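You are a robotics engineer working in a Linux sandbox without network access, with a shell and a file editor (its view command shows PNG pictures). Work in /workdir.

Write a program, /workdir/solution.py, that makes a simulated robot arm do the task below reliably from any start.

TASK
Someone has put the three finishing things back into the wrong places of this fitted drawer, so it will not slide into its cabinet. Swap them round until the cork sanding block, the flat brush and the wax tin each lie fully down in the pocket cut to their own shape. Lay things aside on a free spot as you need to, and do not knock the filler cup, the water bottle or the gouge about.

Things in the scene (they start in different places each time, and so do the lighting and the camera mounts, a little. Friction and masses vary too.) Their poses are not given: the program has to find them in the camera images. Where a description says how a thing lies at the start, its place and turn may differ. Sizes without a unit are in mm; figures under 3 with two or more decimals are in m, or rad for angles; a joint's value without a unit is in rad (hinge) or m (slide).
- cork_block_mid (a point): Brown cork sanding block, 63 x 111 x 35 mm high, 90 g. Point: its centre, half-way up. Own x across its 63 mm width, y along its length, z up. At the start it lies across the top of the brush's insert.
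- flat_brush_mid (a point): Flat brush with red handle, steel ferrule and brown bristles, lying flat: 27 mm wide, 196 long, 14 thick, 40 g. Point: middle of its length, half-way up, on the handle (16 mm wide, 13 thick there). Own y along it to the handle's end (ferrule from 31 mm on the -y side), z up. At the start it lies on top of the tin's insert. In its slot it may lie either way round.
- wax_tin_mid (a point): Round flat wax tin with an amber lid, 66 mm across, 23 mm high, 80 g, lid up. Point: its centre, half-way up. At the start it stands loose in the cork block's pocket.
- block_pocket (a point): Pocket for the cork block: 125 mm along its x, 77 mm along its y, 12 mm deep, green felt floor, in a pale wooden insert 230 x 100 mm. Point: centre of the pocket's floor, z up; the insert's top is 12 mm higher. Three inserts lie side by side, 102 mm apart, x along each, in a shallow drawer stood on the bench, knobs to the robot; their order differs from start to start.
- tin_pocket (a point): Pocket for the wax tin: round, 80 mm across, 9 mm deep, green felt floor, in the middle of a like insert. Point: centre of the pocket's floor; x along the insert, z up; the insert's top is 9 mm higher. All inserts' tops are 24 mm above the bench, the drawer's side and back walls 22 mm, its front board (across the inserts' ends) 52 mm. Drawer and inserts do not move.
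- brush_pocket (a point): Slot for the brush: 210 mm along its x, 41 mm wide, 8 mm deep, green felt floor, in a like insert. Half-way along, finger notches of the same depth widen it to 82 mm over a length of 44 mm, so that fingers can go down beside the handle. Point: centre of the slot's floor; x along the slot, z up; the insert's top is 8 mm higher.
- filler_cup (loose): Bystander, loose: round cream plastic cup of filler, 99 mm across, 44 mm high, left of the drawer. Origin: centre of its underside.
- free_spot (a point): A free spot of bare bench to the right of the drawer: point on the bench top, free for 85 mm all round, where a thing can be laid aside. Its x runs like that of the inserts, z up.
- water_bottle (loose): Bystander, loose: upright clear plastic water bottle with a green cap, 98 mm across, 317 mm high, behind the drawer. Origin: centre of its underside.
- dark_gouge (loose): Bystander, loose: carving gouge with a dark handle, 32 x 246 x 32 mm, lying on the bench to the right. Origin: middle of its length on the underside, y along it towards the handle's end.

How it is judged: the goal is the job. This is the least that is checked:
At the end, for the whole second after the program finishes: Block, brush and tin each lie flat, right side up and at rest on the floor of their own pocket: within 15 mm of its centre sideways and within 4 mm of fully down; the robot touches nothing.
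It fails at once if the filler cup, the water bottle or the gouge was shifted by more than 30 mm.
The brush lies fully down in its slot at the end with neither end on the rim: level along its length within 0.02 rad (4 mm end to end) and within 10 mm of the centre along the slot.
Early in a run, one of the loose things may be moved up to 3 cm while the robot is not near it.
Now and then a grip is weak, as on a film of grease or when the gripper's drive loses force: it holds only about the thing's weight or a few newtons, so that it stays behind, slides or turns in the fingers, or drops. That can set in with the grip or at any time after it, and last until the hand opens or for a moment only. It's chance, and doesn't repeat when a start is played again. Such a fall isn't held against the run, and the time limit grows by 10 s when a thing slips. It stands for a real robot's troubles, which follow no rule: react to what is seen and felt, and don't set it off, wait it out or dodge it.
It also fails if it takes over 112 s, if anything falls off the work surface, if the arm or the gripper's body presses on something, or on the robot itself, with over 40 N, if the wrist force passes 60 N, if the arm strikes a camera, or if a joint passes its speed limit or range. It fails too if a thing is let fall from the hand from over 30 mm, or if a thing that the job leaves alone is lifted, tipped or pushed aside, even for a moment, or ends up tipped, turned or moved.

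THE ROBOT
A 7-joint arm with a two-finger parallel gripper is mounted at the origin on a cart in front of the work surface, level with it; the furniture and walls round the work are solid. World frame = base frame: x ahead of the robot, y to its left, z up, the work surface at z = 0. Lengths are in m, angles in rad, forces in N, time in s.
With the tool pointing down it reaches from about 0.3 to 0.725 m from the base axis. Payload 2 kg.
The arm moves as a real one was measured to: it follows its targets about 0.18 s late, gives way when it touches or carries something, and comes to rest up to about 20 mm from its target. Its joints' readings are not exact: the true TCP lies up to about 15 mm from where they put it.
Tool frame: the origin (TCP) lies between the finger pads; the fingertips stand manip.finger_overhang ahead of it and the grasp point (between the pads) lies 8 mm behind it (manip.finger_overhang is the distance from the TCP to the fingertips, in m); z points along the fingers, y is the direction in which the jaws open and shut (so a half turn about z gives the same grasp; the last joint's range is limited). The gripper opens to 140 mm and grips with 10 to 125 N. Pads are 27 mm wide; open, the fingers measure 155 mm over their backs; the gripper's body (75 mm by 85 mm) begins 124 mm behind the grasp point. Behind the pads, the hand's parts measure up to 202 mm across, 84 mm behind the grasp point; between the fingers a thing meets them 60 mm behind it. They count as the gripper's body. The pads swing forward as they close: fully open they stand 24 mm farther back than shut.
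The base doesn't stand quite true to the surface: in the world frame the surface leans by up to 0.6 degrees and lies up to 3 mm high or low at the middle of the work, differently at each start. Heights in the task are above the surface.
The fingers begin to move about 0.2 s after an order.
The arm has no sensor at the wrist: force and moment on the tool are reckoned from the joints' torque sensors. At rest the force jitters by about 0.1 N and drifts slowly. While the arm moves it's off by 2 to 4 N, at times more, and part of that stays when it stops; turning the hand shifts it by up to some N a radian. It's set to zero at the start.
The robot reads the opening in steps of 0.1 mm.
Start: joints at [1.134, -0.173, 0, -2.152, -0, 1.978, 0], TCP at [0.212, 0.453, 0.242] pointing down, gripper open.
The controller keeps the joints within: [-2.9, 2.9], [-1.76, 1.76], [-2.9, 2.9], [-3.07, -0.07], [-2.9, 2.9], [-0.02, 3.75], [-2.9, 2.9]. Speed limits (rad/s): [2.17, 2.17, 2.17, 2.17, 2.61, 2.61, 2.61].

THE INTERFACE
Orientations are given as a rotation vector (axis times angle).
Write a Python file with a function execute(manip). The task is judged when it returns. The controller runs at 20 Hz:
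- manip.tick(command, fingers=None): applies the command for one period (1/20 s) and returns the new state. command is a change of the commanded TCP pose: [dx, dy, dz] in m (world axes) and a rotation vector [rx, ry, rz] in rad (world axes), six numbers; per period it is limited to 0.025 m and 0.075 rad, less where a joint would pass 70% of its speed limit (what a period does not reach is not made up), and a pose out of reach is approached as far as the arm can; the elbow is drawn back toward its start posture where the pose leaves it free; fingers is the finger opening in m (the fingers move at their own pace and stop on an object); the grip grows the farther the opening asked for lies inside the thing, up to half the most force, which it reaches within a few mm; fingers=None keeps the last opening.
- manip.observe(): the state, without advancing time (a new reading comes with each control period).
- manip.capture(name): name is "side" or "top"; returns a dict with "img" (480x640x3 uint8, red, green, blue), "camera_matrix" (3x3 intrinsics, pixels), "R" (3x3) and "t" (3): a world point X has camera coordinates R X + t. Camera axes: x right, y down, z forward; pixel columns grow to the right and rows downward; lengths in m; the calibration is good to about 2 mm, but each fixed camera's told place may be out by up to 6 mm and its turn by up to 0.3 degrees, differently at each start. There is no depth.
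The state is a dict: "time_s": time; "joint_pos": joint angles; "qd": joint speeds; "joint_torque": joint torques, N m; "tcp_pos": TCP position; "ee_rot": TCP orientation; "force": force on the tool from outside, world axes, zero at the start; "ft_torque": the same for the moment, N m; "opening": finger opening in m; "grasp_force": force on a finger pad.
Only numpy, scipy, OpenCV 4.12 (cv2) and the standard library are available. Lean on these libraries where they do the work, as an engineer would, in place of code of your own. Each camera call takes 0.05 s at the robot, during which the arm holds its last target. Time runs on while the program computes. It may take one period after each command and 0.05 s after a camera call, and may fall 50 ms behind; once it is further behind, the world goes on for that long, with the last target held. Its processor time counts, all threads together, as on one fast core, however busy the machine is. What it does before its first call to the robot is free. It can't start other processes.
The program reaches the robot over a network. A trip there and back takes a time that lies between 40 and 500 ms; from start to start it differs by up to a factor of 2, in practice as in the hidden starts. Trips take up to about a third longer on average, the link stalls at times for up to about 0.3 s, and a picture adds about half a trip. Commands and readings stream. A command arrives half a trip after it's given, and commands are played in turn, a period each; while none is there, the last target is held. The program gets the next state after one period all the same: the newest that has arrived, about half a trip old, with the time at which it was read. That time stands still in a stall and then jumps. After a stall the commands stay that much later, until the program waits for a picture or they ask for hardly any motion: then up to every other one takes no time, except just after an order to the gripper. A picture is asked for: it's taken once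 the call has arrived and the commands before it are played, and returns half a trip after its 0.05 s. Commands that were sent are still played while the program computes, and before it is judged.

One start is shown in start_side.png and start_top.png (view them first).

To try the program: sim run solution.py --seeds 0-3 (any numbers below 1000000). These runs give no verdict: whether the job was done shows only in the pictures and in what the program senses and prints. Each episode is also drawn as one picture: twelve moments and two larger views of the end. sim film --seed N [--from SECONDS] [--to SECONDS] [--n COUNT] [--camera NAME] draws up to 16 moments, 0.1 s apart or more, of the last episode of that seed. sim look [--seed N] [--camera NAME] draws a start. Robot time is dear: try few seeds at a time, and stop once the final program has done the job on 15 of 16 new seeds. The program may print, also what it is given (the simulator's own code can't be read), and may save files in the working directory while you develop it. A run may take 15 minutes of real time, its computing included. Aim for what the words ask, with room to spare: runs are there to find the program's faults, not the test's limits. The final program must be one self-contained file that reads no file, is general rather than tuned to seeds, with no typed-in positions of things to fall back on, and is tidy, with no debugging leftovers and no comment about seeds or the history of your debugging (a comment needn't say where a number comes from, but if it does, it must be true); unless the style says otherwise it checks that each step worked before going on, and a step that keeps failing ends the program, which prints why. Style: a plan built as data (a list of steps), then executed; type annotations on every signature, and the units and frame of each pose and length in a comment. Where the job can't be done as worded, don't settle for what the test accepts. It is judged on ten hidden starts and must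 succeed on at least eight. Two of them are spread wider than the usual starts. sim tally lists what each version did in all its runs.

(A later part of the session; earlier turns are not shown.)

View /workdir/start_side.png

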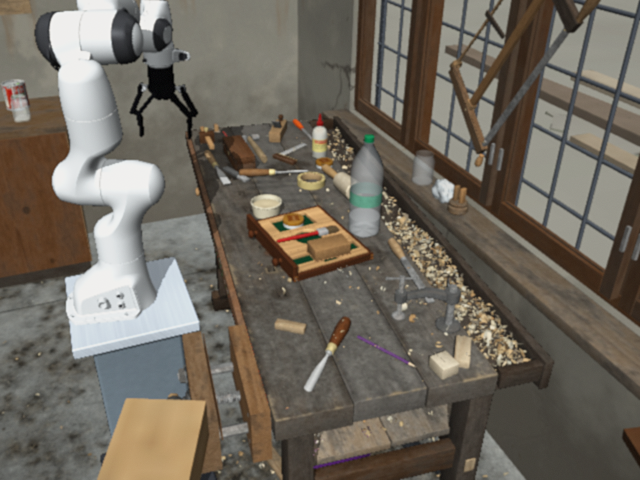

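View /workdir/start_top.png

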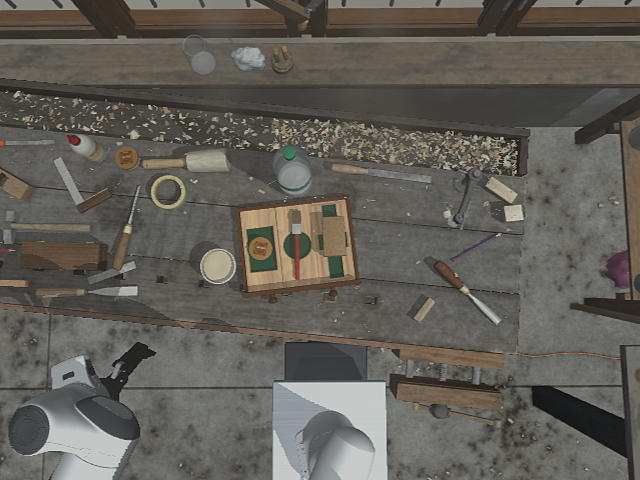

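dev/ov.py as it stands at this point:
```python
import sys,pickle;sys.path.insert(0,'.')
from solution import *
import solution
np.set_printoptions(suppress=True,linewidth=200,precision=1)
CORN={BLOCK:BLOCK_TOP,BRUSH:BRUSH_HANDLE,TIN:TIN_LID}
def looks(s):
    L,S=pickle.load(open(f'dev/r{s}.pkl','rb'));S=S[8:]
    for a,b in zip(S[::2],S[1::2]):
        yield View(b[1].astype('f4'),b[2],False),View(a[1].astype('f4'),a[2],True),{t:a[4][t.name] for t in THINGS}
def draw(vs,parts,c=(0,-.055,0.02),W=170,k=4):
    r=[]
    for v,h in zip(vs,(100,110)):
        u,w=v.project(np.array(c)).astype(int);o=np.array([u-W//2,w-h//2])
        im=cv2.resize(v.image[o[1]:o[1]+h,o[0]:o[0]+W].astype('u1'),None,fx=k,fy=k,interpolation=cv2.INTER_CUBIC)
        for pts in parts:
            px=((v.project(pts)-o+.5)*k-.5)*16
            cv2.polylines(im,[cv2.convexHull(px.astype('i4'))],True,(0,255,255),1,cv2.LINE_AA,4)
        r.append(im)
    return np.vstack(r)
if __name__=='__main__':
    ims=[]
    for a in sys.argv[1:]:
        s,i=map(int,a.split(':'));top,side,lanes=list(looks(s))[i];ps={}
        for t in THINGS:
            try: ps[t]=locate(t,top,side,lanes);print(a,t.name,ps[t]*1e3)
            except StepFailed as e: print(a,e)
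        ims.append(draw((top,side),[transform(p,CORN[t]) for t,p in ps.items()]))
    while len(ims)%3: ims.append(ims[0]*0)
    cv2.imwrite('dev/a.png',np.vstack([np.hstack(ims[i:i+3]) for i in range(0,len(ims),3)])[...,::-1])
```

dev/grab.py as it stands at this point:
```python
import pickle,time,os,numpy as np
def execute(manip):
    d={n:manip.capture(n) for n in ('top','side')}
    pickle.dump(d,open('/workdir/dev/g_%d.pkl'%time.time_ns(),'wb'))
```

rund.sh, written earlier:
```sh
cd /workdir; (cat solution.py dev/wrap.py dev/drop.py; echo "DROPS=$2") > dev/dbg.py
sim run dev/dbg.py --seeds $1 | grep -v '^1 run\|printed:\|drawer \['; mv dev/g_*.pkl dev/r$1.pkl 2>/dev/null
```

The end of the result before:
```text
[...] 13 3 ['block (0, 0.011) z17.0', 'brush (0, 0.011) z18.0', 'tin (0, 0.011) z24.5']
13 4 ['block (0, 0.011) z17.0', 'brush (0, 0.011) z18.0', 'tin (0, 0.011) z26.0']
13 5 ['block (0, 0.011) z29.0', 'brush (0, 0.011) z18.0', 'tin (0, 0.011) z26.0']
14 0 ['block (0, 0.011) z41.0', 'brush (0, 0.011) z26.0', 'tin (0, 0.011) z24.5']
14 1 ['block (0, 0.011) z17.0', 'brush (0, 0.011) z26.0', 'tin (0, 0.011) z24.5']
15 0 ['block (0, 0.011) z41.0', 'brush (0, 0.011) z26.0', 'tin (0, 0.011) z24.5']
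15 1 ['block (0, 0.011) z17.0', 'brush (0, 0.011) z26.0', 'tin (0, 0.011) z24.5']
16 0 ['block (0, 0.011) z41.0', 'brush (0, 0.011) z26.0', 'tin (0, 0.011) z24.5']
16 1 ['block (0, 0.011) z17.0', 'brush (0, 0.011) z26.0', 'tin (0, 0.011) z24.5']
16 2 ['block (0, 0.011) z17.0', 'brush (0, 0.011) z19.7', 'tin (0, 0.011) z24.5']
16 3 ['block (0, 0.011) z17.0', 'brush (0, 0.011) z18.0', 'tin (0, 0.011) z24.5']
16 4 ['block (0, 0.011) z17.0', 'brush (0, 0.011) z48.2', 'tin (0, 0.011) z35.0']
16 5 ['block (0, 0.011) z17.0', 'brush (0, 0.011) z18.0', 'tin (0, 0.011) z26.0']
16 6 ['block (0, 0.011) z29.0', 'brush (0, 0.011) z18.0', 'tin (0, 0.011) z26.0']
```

```bash
cd /workdir; bash dev/rund.sh 2 "dict(brush=.3)"; bash dev/rund.sh 3 "dict(block=.63)"; bash dev/rund.sh 5 "dict(brush=.28,tin=.35)";  bash dev/rund.sh 12 "dict(block=.12)"
```

```text
seed 2: ran (73.24 s, 2.2 s of it while the program computed)
  peaks (forces smoothed over 0.04 s; joint_speed as a share of its limit): {'wrist_N': 9.01, 'joint_speed': 0.42}
       look block [  8.9 101.   10.9 -43.5  -0.6  -9.8] | brush [   1.3 -195.8    8.5  -48.1  -41.7    0. ] | tin [ 21.1 101.3  -2.    0.   -0.    0. ]
     10.3 s: block aside
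       grasp err [-0.1  0.9  2.5  0.2 -1.4  2.8] open 59.7 F 63
       put goal [  -0.6 -251. ] dz 1.8 err [ 0.2  0.6 -0.2 -1.1 -1.6  2.3] F 64
       look block [   0.8 -248.7  -10.6   16.3    1.3   -9.7]
     25.1 s: brush into its pocket
       grasp err [-1.3 -0.8  0.3  1.   0.6 -0.2] open 13.8 F 12
       DROP brush [  0.5 -27.2  51.8 -30.    0.3  -3.3]
    the brush slipped out of the fingers
       look brush [ -4.4 -22.2   7.9 -47.1 -11.2   0. ]
     34.8 s: brush into its pocket
       grasp err [ 2.5  1.   0.6  2.7 -2.2 -0.8] open 10.1 F 63
       put goal [  2.2 102. ] dz -0.3 err [-0.9  0.8 -0.1  0.5 -3.2  3. ] F 64
       look brush [  2.6   2.6  -1.1 -27.4 -37.    0. ]
     46.9 s: tin into its pocket
       grasp err [ 0.   1.4  3.1 -2.7 -1.   4.1] open 60.1 F 66
       put goal [  -1.3 -102. ] dz 0.9 err [ 0.6 -0.4 -0.   0.6 -5.3 -0.1] F 66
       look tin [ 0.1  0.5 -2.  -0.   0.  -0. ]
     58.0 s: block into its pocket
       grasp err [ 2.4  1.2  1.  -2.2 -2.3  5.8] open 61.3 F 35
       put goal [2.2 0. ] dz 0.3 err [ 0.5 -0.8 -0.1  0.6 -4.1 -1.4] F 63
       look block [  1.4  -1.8  -0.1   6.   21.  -22.1]
    All three things lie in their pockets.
seed 2 drawn, picture: /workdir/pics/film_45_2.png
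seed 3: ran (55.7 s, 1.82 s of it while the program computed)
  peaks (forces smoothed over 0.04 s; joint_speed as a share of its limit): {'wrist_N': 8.78, 'joint_speed': 0.44}
       look block [   6.7  206.8    9.2 -115.3   19.     8.5] | brush [  14.5 -106.6    7.1  150.9  -41.4   -0. ] | tin [   4.7 -101.6   -4.6   -0.     0.    -0. ]
      9.7 s: block aside
       grasp err [-1.3 -0.6 -2.  -0.2  1.  -1.5] open 59.9 F 63
       DROP block [   1.7 -121.7   61.6  -42.9   13.1    2.4]
    the block slipped out of the fingers
       look block [  -5.1 -107.3  -13.   -89.3  -12.7  -39.5]
     19.3 s: brush into its pocket
       grasp err [-1.1 -0.1  1.   1.5 -0.3 -0.7] open 9.8 F 64
       put goal [ -1.7 102. ] dz -0.1 err [ 0.1 -1.5  0.  -1.9 -2.6  1. ] F 64
       look brush [  1.5  -1.2  -0.9  -6.4 -36.8   0. ]
     30.4 s: tin into its pocket
       grasp err [ 0.5  0.2  2.5 -3.5 -2.5 -2.3] open 60.1 F 66
       put goal [-1.3  0. ] dz 0.6 err [-0.5 -0.8  0.  -0.4 -3.4  0.9] F 67
       look tin [-0.9  0.4 -2.6 -0.   0.  -0. ]
     41.7 s: block into its pocket
       grasp err [ 0.3  1.   2.5  1.5 -2.6  4. ] open 59.5 F 63
       put goal [  -0.8 -102. ] dz 0.1 err [-0.1 -1.   0.  -2.3 -3.2  0.5] F 63
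       look block [  1.9   3.   -2.4 -14.9  20.2  -0. ]
    All three things lie in their pockets.
seed 3 drawn, picture: /workdir/pics/film_46_3.png
seed 5: ran (79.68 s, 2.39 s of it while the program computed)
  peaks (forces smoothed over 0.04 s; joint_speed as a share of its limit): {'wrist_N': 9.73, 'joint_speed': 0.39}
       look block [  -0.  -100.3   11.7   27.     9.3    0.4] | brush [ -5.6 211.4   7.3  71.7 -41.2  -0. ] | tin [  19.3 -104.7   -3.9   -0.    -0.    -0. ]
     10.6 s: block aside
       grasp err [-0.5  0.7 -0.4 -0.3 -1.7  0. ] open 59.9 F 63
       put goal [  -0.3 -248. ] dz -0.3 err [-0.7  1.1 -0.1  0.4 -1.8  3.1] F 64
       look block [   1.8 -245.7  -11.2  -16.2   -5.7   35.4]
     23.2 s: brush into its pocket
       grasp err [-1.5 -1.   0.5  1.7  0.7 -1.9] open 10.1 F 64
       DROP brush [-2.6 47.1 48.3 53.3  5.9 -4.9]
    the brush slipped out of the fingers
       look brush [  0.7  77.2  16.7  -6.7 -31.1  -0. ]
     33.1 s: brush into its pocket
       grasp err [-1.7 -0.8  0.3  2.6  0.9 -3.3] open 10.2 F 62
       put goal [  -1.9 -102. ] dz -0.7 err [-0.7  0.8 -0.4  1.3 -1.5 -0.6] F 63
       look brush [  1.3   0.5   0.4   4.9 -46.5   0. ]
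     44.2 s: tin into its pocket
       grasp err [-2.1 -0.4  0.8  1.   1.4 -0.4] open 62.4 F 41
       DROP tin [11.4 36.8 49.   2.9  0.7 -2.4]
    the tin slipped out of the fingers
       look tin [ 0.1  6.6 -2.3  0.  -0.   0. ]
     54.5 s: tin into its pocket
       grasp err [-2.1 -0.5  0.7  2.4  0.4 -0.6] open 61.0 F 65
       put goal [ -2.4 102. ] dz 2.2 err [ 0.7  0.7 -0.1  0.6 -6.3  4.2] F 64
       look tin [ 0.7  0.4 -1.6 -0.   0.  -0. ]
     64.0 s: block into its pocket
       grasp err [-0.8  1.9  0.9  1.  -0.6  3.4] open 59.7 F 63
       put goal [-1.4  0. ] dz 0.5 err [ 0.3  0.4 -0.  -2.3 -5.4  1.3] F 64
       look block [ 0.1  0.  -0.5 15.3 10.2 -2.6]
    All three things lie in their pockets.
seed 5 drawn, picture: /workdir/pics/film_47_5.png
seed 12: ran (58.75 s, 1.74 s of it while the program computed)
  peaks (forces smoothed over 0.04 s; joint_speed as a share of its limit): {'wrist_N': 12.18, 'joint_speed': 0.51}
       look block [ -16.5 -106.6   11.3   48.6    4.5  -16.1] | brush [ 13.  195.2   7.2 114.7 -23.5  -0. ] | tin [  10.4 -101.6   -7.6    0.     0.     0. ]
     10.1 s: block aside
       grasp err [-1.4  0.8 -0.7  0.4  0.7  1.5] open 59.9 F 63
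       DROP block [ -13.8 -125.9   50.5   39.6   -0.3    3.8]
    the block slipped out of the fingers
       look block [   0.7 -209.9  -12.7   41.8    1.2  -15.4]
     19.8 s: brush into its pocket
       grasp err [-0.8 -1.7  1.8  0.8 -0.7 -5.9] open 9.8 F 64
       put goal [  -1.7 -102. ] dz -3.1 err [ 2.3  0.1  0.5  1.7 -8.4 -0.4] F 67
       look brush [ -3.    1.6  -0.4  35.2 -29.7  -0. ]
     31.7 s: tin into its pocket
       grasp err [ 2.7 -0.5  3.3  0.4 -4.1 -0.2] open 60.3 F 65
       put goal [ -0. 102.] dz -0.3 err [ 0.7 -2.1 -0.  -1.6 -6.  -2.2] F 66
       look tin [-1.1 -1.5 -1.7 -0.   0.  -0. ]
     43.0 s: block into its pocket
       grasp err [ 0.1  0.7  1.7  4.8 -2.9  1.9] open 59.8 F 63
       put goal [-0.3  0. ] dz -0.3 err [ 0.1 -1.  -0.1 -2.1 -3.4 -3.5] F 63
       look block [  3.6   0.1  -1.5 -17.7   9.9  -2.8]
    All three things lie in their pockets.
seed 12 drawn, picture: /workdir/pics/film_48_12.png
```

```bash
cd /workdir; bash dev/rund.sh 3 "dict(block=.52)"; bash dev/rund.sh 14 "dict(block=.035)"
```

```text
seed 3: ran (84.27 s, 2.97 s of it while the program computed)
  peaks (forces smoothed over 0.04 s; joint_speed as a share of its limit): {'wrist_N': 9.3, 'joint_speed': 0.44}
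       look block [   6.6  206.8    9.2 -114.1   19.6    8.4] | brush [  14.5 -106.6    7.1  150.7  -41.5   -0. ] | tin [   4.7 -101.6   -4.7   -0.     0.    -0. ]
      9.7 s: block aside
       grasp err [ 1.   1.1  1.8  0.1 -1.4  2.4] open 59.6 F 64
       DROP block [  3.6 -89.2  66.9 -52.3  11.6   4.4]
    the block slipped out of the fingers
       look block [  10.4  -97.1    2.8    7.2    4.7 -151.2]
     20.2 s: brush into its pocket
       grasp err [ 0.3 -0.1  1.3 -0.2 -1.6 -0.6] open 9.8 F 64
       put goal [ -0.2 102. ] dz -0.2 err [ 0.1 -1.   0.  -1.8 -2.9  2.1] F 65
       look brush [  1.1  -0.4  -1.4 -11.2 -34.9  -0. ]
     32.4 s: tin into its pocket
       grasp err [ 0.5  1.7  2.3 -5.2 -2.4  4.7] open 60.2 F 66
       put goal [-0.4  0. ] dz 0.1 err [ 0.4 -1.1  0.  -1.7 -4.8  1.2] F 66
       look tin [ 0.3  0.9 -2.4  0.   0.  -0. ]
     44.2 s: block into its pocket
    the fingers did not close on the block
       look block [  12.6  -82.8    3.5    1.5  -40.1 -161.2]
     52.1 s: block into its pocket
    the fingers did not close on the block
       look block [ -7.7   5.3  10.7   3.   -8.9 -20.8]
     59.2 s: block into its pocket
    the fingers did not close on the block
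       look block [ -7.6   5.6  11.7   3.2 -12.6   4.3]
     67.3 s: block into its pocket
    the fingers did not close on the block
       look block [ -7.7   5.5  11.6   3.6 -12.6   2.7]
     74.4 s: block into its pocket
    the fingers did not close on the block
       look block [ -7.7   5.6  11.6   3.4 -11.4   2.4]
    Giving up: 'block into its pocket' failed 5 times.
seed 3 drawn, picture: /workdir/pics/film_49_3.png
seed 14: ran (77.55 s, 2.94 s of it while the program computed)
  peaks (forces smoothed over 0.04 s; joint_speed as a share of its limit): {'wrist_N': 9.72, 'joint_speed': 0.41}
       look block [  24.  -199.6   11.9   85.3   -2.3   -7.4] | brush [  -7.7  108.3    8.5 -140.2  -49.1   -0. ] | tin [-22.3 105.8  -4.7  -0.   -0.    0. ]
     10.1 s: block aside
       grasp err [-0.9  0.9 -0.8 -0.  -0.5  1.8] open 59.9 F 63
       DROP block [  24.6 -106.2   48.8   76.6    2.3    4.4]
    the block slipped out of the fingers
    the block is not to be seen lying right side up
       look 
     19.9 s: brush into its pocket
       grasp err [ 0.8 -0.2  1.  -0.1 -1.4 -0.2] open 10.0 F 64
       put goal [  -0.8 -102. ] dz 0.2 err [-0.6  0.1 -0.   1.8 -3.1  0.1] F 65
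       look brush [ -1.1  -0.2  -0.3   6.1 -42.4   0. ]
     31.9 s: tin into its pocket
       grasp err [ 1.   0.1  2.4  2.6 -5.  -0.6] open 60.1 F 66
       put goal [-0.8  0. ] dz 0.1 err [ 1.2 -0.5 -0.1  3.2 -4.  -1.5] F 67
       look tin [ 2.  -0.7 -9.   0.  -0.   0. ]
     42.4 s: block into its pocket
    the fingers did not close on the block
       look block [  5.9   4.4  -6.8  -5.1  -6.  -10.7]
     50.2 s: block into its pocket
    the fingers did not close on the block
       look block [  5.9   4.1  -6.2  -5.5  -8.1 -30.2]
     57.0 s: block into its pocket
    the fingers did not close on the block
       look block [  5.9   4.1  -6.2  -6.2  -7.8 -31.4]
     63.5 s: block into its pocket
    the fingers did not close on the block
       look block [  5.9   4.4  -6.8  -5.1  -6.9 -10.1]
     69.5 s: block into its pocket
    the fingers did not close on the block
       look block [  5.9   4.1  -6.2  -5.2  -7.8 -29.6]
    Giving up: 'block into its pocket' failed 5 times.
seed 14 drawn, picture: /workdir/pics/film_50_14.png
```

```bash
cd /workdir; python3 dev/ov.py 3:1 3:4 3:5 14:1 14:3 14:4 | grep block;  sim film --seed 14 --from 15 --to 16.6 --n 12 --camera side
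```

View /workdir/dev/a.png

```text
3:1 block [  10.4 -199.1   32.3    7.2    4.7 -151.2]
3:4 block [  12.6 -184.8   33.     1.5  -40.1 -161.2]
3:5 block [ -7.7 -96.7  40.2   3.   -8.9 -20.8]
14:1 the block is not to be seen lying right side up
14:3 block [  5.9 106.4  22.7  -4.9  -4.6 -11.4]
14:4 block [  5.9 106.4  22.7  -5.1  -6.  -10.7]
picture: /workdir/pics/part_1_14.png
```

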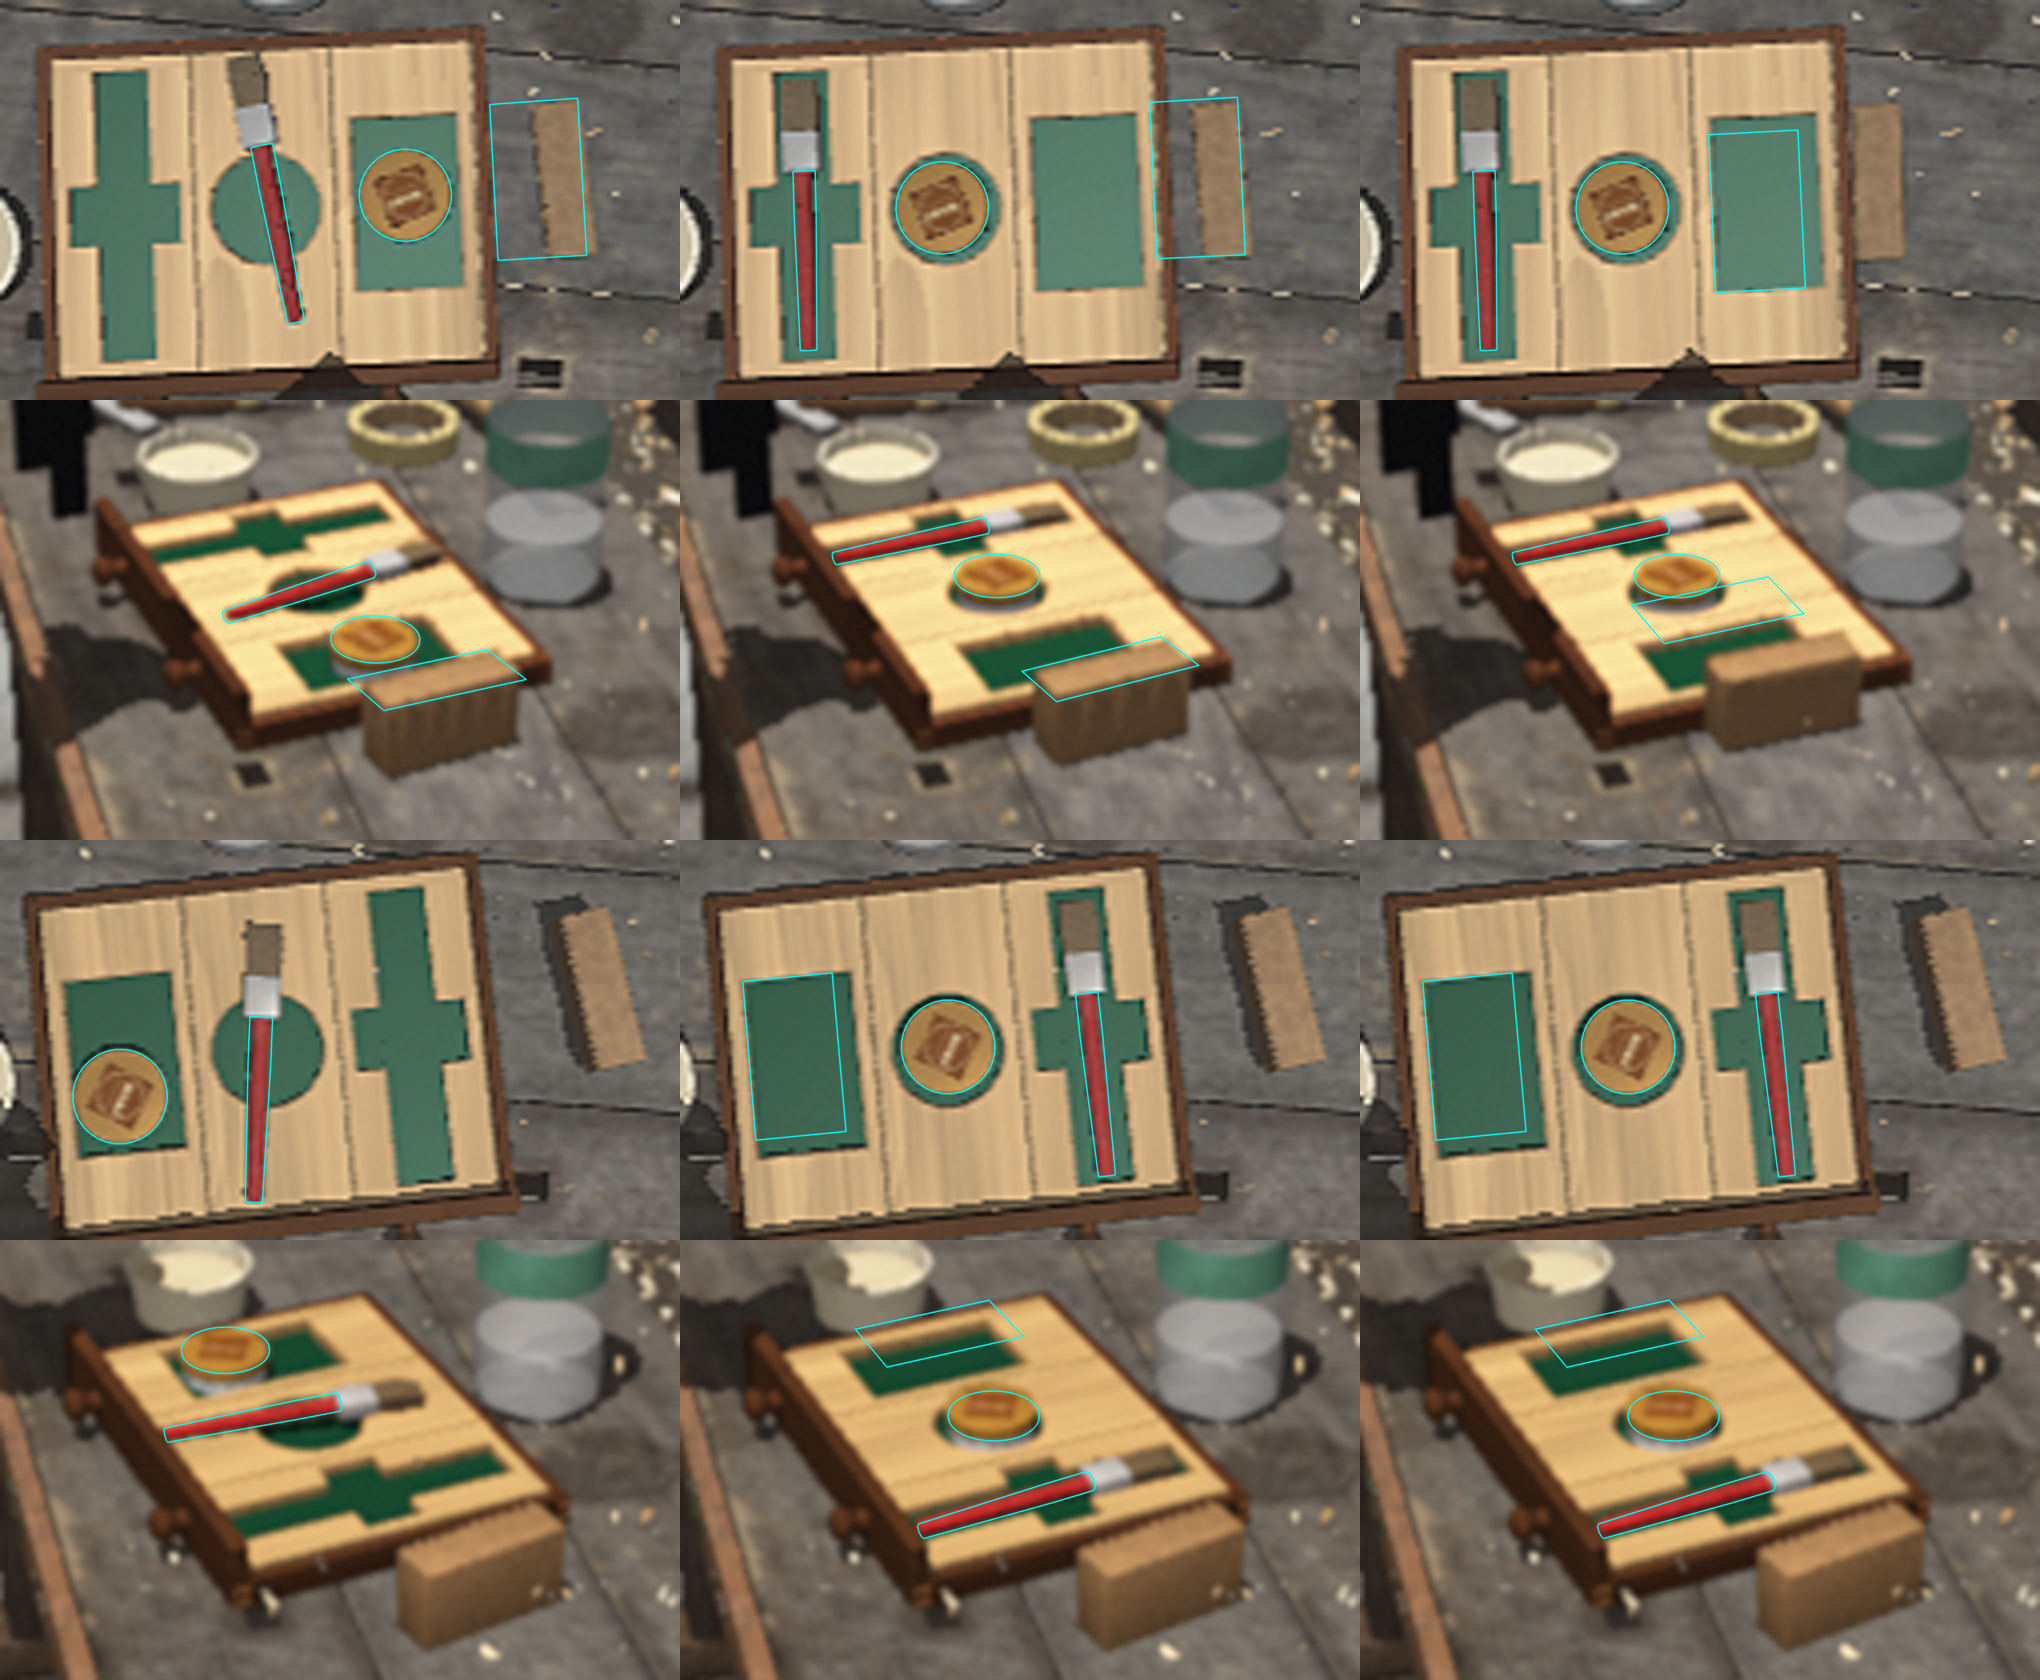

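```bash
cd /workdir; cat dev/ed.py - <<'E' | python3 -
R('''    if hits[0] < 0.45:
''','''    if hits[0] < 0.45 or (thing is BLOCK and cork_share(top, pose) < 0.8):
''')
R('''def locate(thing''','''def cork_share(top: View, pose: Array) -> float:
    """How much of the block's top face would be cork-coloured if it lay at this pose (drawer frame)."""
    face = Grid((-0.048, -0.024), (0.049, 0.025), 0.006).points().reshape(-1, 2)
    return float(np.mean(tan(top.sample(top.project(transform(pose, prism(face, BLOCK.height / 2)))[None])) > 0.3))


def locate(thing''')
R('''            on_it = own is None or (pose[2] > own[2] and overlap(covered, footprint(thing, own)))
''','''            if own is None:  # unseen, so perhaps under whatever lies loose on the drawer
                on_it = support_height(other, pose, self.lanes) == INSERT_TOP
            else:
                on_it = pose[2] > own[2] and overlap(covered, footprint(thing, own))
''')
R('''            return all(place.obstacle_for(other) is not self.thing for other in THINGS if not place.is_seated(other))
''','''            waiting = [other for other in THINGS if not place.is_seated(other)]
            return self.thing in place.poses and all(place.obstacle_for(other) is not self.thing for other in waiting)
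''')
R('''        arm.move(np.r_[arm.turn.inv().apply([x, y''','''        y += 0.08 * (self.poor_looks % 3)  # moves the arm's shadow
        arm.move(np.r_[arm.turn.inv().apply([x, y''')
R('''        if self.landing and self.landing[0]''','''        self.poor_looks = 0 if len(self.poses) == len(THINGS) else self.poor_looks + 1
        if self.landing and self.landing[0]''')
R("        self.felt_down: dict","        self.poor_looks = 0  # looks in a row that missed a thing\n        self.felt_down: dict")
W()
E
for s in $(seq 100 123); do sim run dev/grab.py --seeds $s >/dev/null; mv dev/g_*.pkl dev/s$s.pkl; done
cat > dev/t6.py <<'E'
from ov import *
import multiprocessing as mp
cv2.setNumThreads(1)
def one(a):
    s,k=a;d=pickle.load(open(f'dev/s{s}.pkl','rb'));rng=np.random.default_rng(s*10+k);V=[]
    for n in('top','side'):
        im=d[n]['img'].astype('f4')
        if k: im=np.clip(255*(im/255*rng.uniform(.75,1.15)*rng.uniform(.95,1.05,3))**rng.uniform(.9,1.12)+rng.normal(0,2,im.shape),0,255).astype('f4')
        V.append(View(im,d[n]['camera_matrix']@np.c_[d[n]['R'],d[n]['t']],n=='side'))
    try:
        g,l=search_drawer(V[0]);A=fit_drawer(V[0],g,l);Bs=fit_drawer(V[1],A,l)
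        for v,p in zip(V,(A,Bs)):
            T=np.eye(4);T[:3]=np.c_[rotation(p).as_matrix(),p[:3]];v.projection=v.projection@T
        ps=[locate(t,*V,l) for t in THINGS]
        return np.r_[A[[0,1,3]],np.concatenate([(p-[0,l[o],0,0,0,0])[:4] for p,o in zip(ps,(BRUSH,TIN,BLOCK))]),find_free_spot(V[0],[]),cork_share(V[0],ps[0])]*1e3
    except StepFailed as e: return str(e)
S=list(range(16))+list(range(100,124))
R=mp.get_context('fork').Pool(4).map(one,[(s,k) for s in S for k in range(5)])
for i,s in enumerate(S):
    r=R[5*i:5*i+5]
    if s>=100 or isinstance(r[0],str):print(s,r[0] if isinstance(r[0],str) else r[0].round().astype(int))
    for x in r[1:]:
        if isinstance(x,str):print('    FAIL',s,x)
        elif not isinstance(r[0],str) and (np.abs(x-r[0])>[2,2,10]+[2,2,4,40]*3+[40,40,150]).any():print('    DIFF',s,(x-r[0]).round().astype(int))
E
OMP_NUM_THREADS=1 python3 dev/t6.py; python3 dev/ov.py 3:1 3:4 3:5 14:1 14:3 14:4 | grep block
```

```text
    FAIL 1 the block is not to be seen lying right side up
    FAIL 1 the block is not to be seen lying right side up
    FAIL 3 the block is not to be seen lying right side up
    FAIL 8 the block is not to be seen lying right side up
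    FAIL 8 the block is not to be seen lying right side up
    DIFF 9 [    0     0     0  -166  -124   -36 -1581     0     0    -1     0     0     0     0     0     0     0   -26]
    DIFF 9 [    0     0     0  -169    49   -25 -1574     0     0     0     0     0     0     0     0     0     0   -39]
    FAIL 10 the block is not to be seen lying right side up
100 [ 482  129 -183    1    4   41  108   15   -2   33  147   15    2   25    0    1 -251 1000]
    FAIL 100 the block is not to be seen lying right side up
101 [ 467  107   81  -23   -3   41   56    6    3   31    9   -1    4   22    0   16 -248 1000]
102 [ 470  180  -80    5   -1   45  -80    4   -9   28   31  -18   -2   13    0    1 -251 1000]
    DIFF 102 [ 0  0  0  0  0 -2  1  0  0  0 -4  0  1 -7  0 15  3  0]
    DIFF 102 [ 0  0  0  0  0 -1  1  0  0  0  0  0  1 -8  0 12  3  0]
    DIFF 102 [ 0  0  0  0  0  0  2  0  0  0 -2  0 -2 11  0  0  0  0]
103 [ 506  104  144   22    3   42 -102   11   -3   32  -40  -17   -4   22    0  -17 -248 1000]
104 [ 446  103   46   -5   -3   41   82   -6   -2   31  152   25    3   19    0   -5 -248 1000]
105 [ 500  150  -96  -20   -4   42  -92    8  -11   29 -100   18   -2   22    0   10 -248 1000]
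    FAIL 105 the block is not to be seen lying right side up
106 [ 442  103  -17   -5    1   40  -96   -7   -2   32 -169  -25    1   20    0    1 -248 1000]
    DIFF 106 [ 0  0  0  0  0  0 -2  0  0 -1 -1  0  0 -6  0 -3  0  0]
107 [ 487   75   92  -10   -4   42  -53   12    1   31   98   19    3   23    0  -17 -248 1000]
108 [ 515   69  -60    9    4   41   28  -11    8   31  111    7    3   23    0    1 -251 1000]
    FAIL 108 the block is not to be seen lying right side up
109 [ 478  185  -65  -18    0   42   16  -10    2   33  134  -21   -2   23    0    1 -251 1000]
110 [ 496  199    1   11   11   38  -35   11    0   32  -33    6    0   24    0    1 -248 1000]
    DIFF 110 [  0   0   0  -1  -7   4 134   0   0   0  -1   0   0   0   0   0   0   0]
    FAIL 110 the block is not to be seen lying right side up
    FAIL 110 the block is not to be seen lying right side up
    DIFF 110 [  0   0   1  -1  -7   3 130   0   0   0   5   0   0   1   0  -3   0   0]
111 [ 499   73 -169  -10    0   40  -77    3    1   32 -200   23    2   24    0    1 -248 1000]
    DIFF 111 [ 0  0  0  0  0  0 -1  0  0  0  1  0  0 -4  0  0  0  0]
    DIFF 111 [ 0  0  1  0  0  1 -2  0  0  0 -1  0  1 -7  0  0  0  0]
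112 [ 546  186 -192   23    3   40  -22   -8    5   33 -182   -1    0   23    0    1 -248 1000]
    FAIL 112 the block is not to be seen lying right side up
113 [ 535  158 -123    2   -3   40  -76   -6   -1   32  -38  -21    4   22    0   -2 -248 1000]
114 [ 527  178  -45   -6    2   40   77  -11    1   33 -101  -10   -4   26    0    1 -251 1000]
115 [ 465   91   87   12   -2   41  -56    3    9   33  189   -7    2   23    0  -17 -248 1000]
116 [ 541  123  177    6   -4   39   26   -8    7   31 -200   -8    4   22    0    1 -248 1000]
    FAIL 116 the block is not to be seen lying right side up
    FAIL 116 the block is not to be seen lying right side up
117 [ 466  149  -71   -6   -2   39  -37   -5   -5   34  139   16   -3   20    0    1 -248 1000]
118 [ 455  206 -116    6    4   40  107   12    1   29   54  -11    0   23    0    1 -251 1000]
119 [ 527  213 -145  -16   -3   42   11  -12    1   33  180   12    2   22    0  -17 -248 1000]
120 [ 528  212   68    9    4   39   15   10    0   32  113  -10    3   23    0  -11 -248 1000]
121 [ 509  175   29  -12    2   39   44   -4    7   31   16    8    1   22    0    4 -251 1000]
122 [ 443  156 -118  -19   -4   39   18   -3    8   32  127  -10    3   23    0    1 -251 1000]
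    FAIL 122 the tin is not to be seen lying right side up
    FAIL 122 the tin is not to be seen lying right side up
123 [ 470  -53 -123   15    1   40  -64    1    2   31 -176   -1    1   24    0  -65 -251 1000]
    DIFF 123 [  0   0   0   0   0   0   5   0   0  -1  -3   0   0  -1   0 -24 -78   0]
    FAIL 123 the block is not to be seen lying right side up
3:1 the block is not to be seen lying right side up
3:4 the block is not to be seen lying right side up
3:5 the block is not to be seen lying right side up
14:1 the block is not to be seen lying right side up
14:3 the block is not to be seen lying right side up
14:4 the block is not to be seen lying right side up
```

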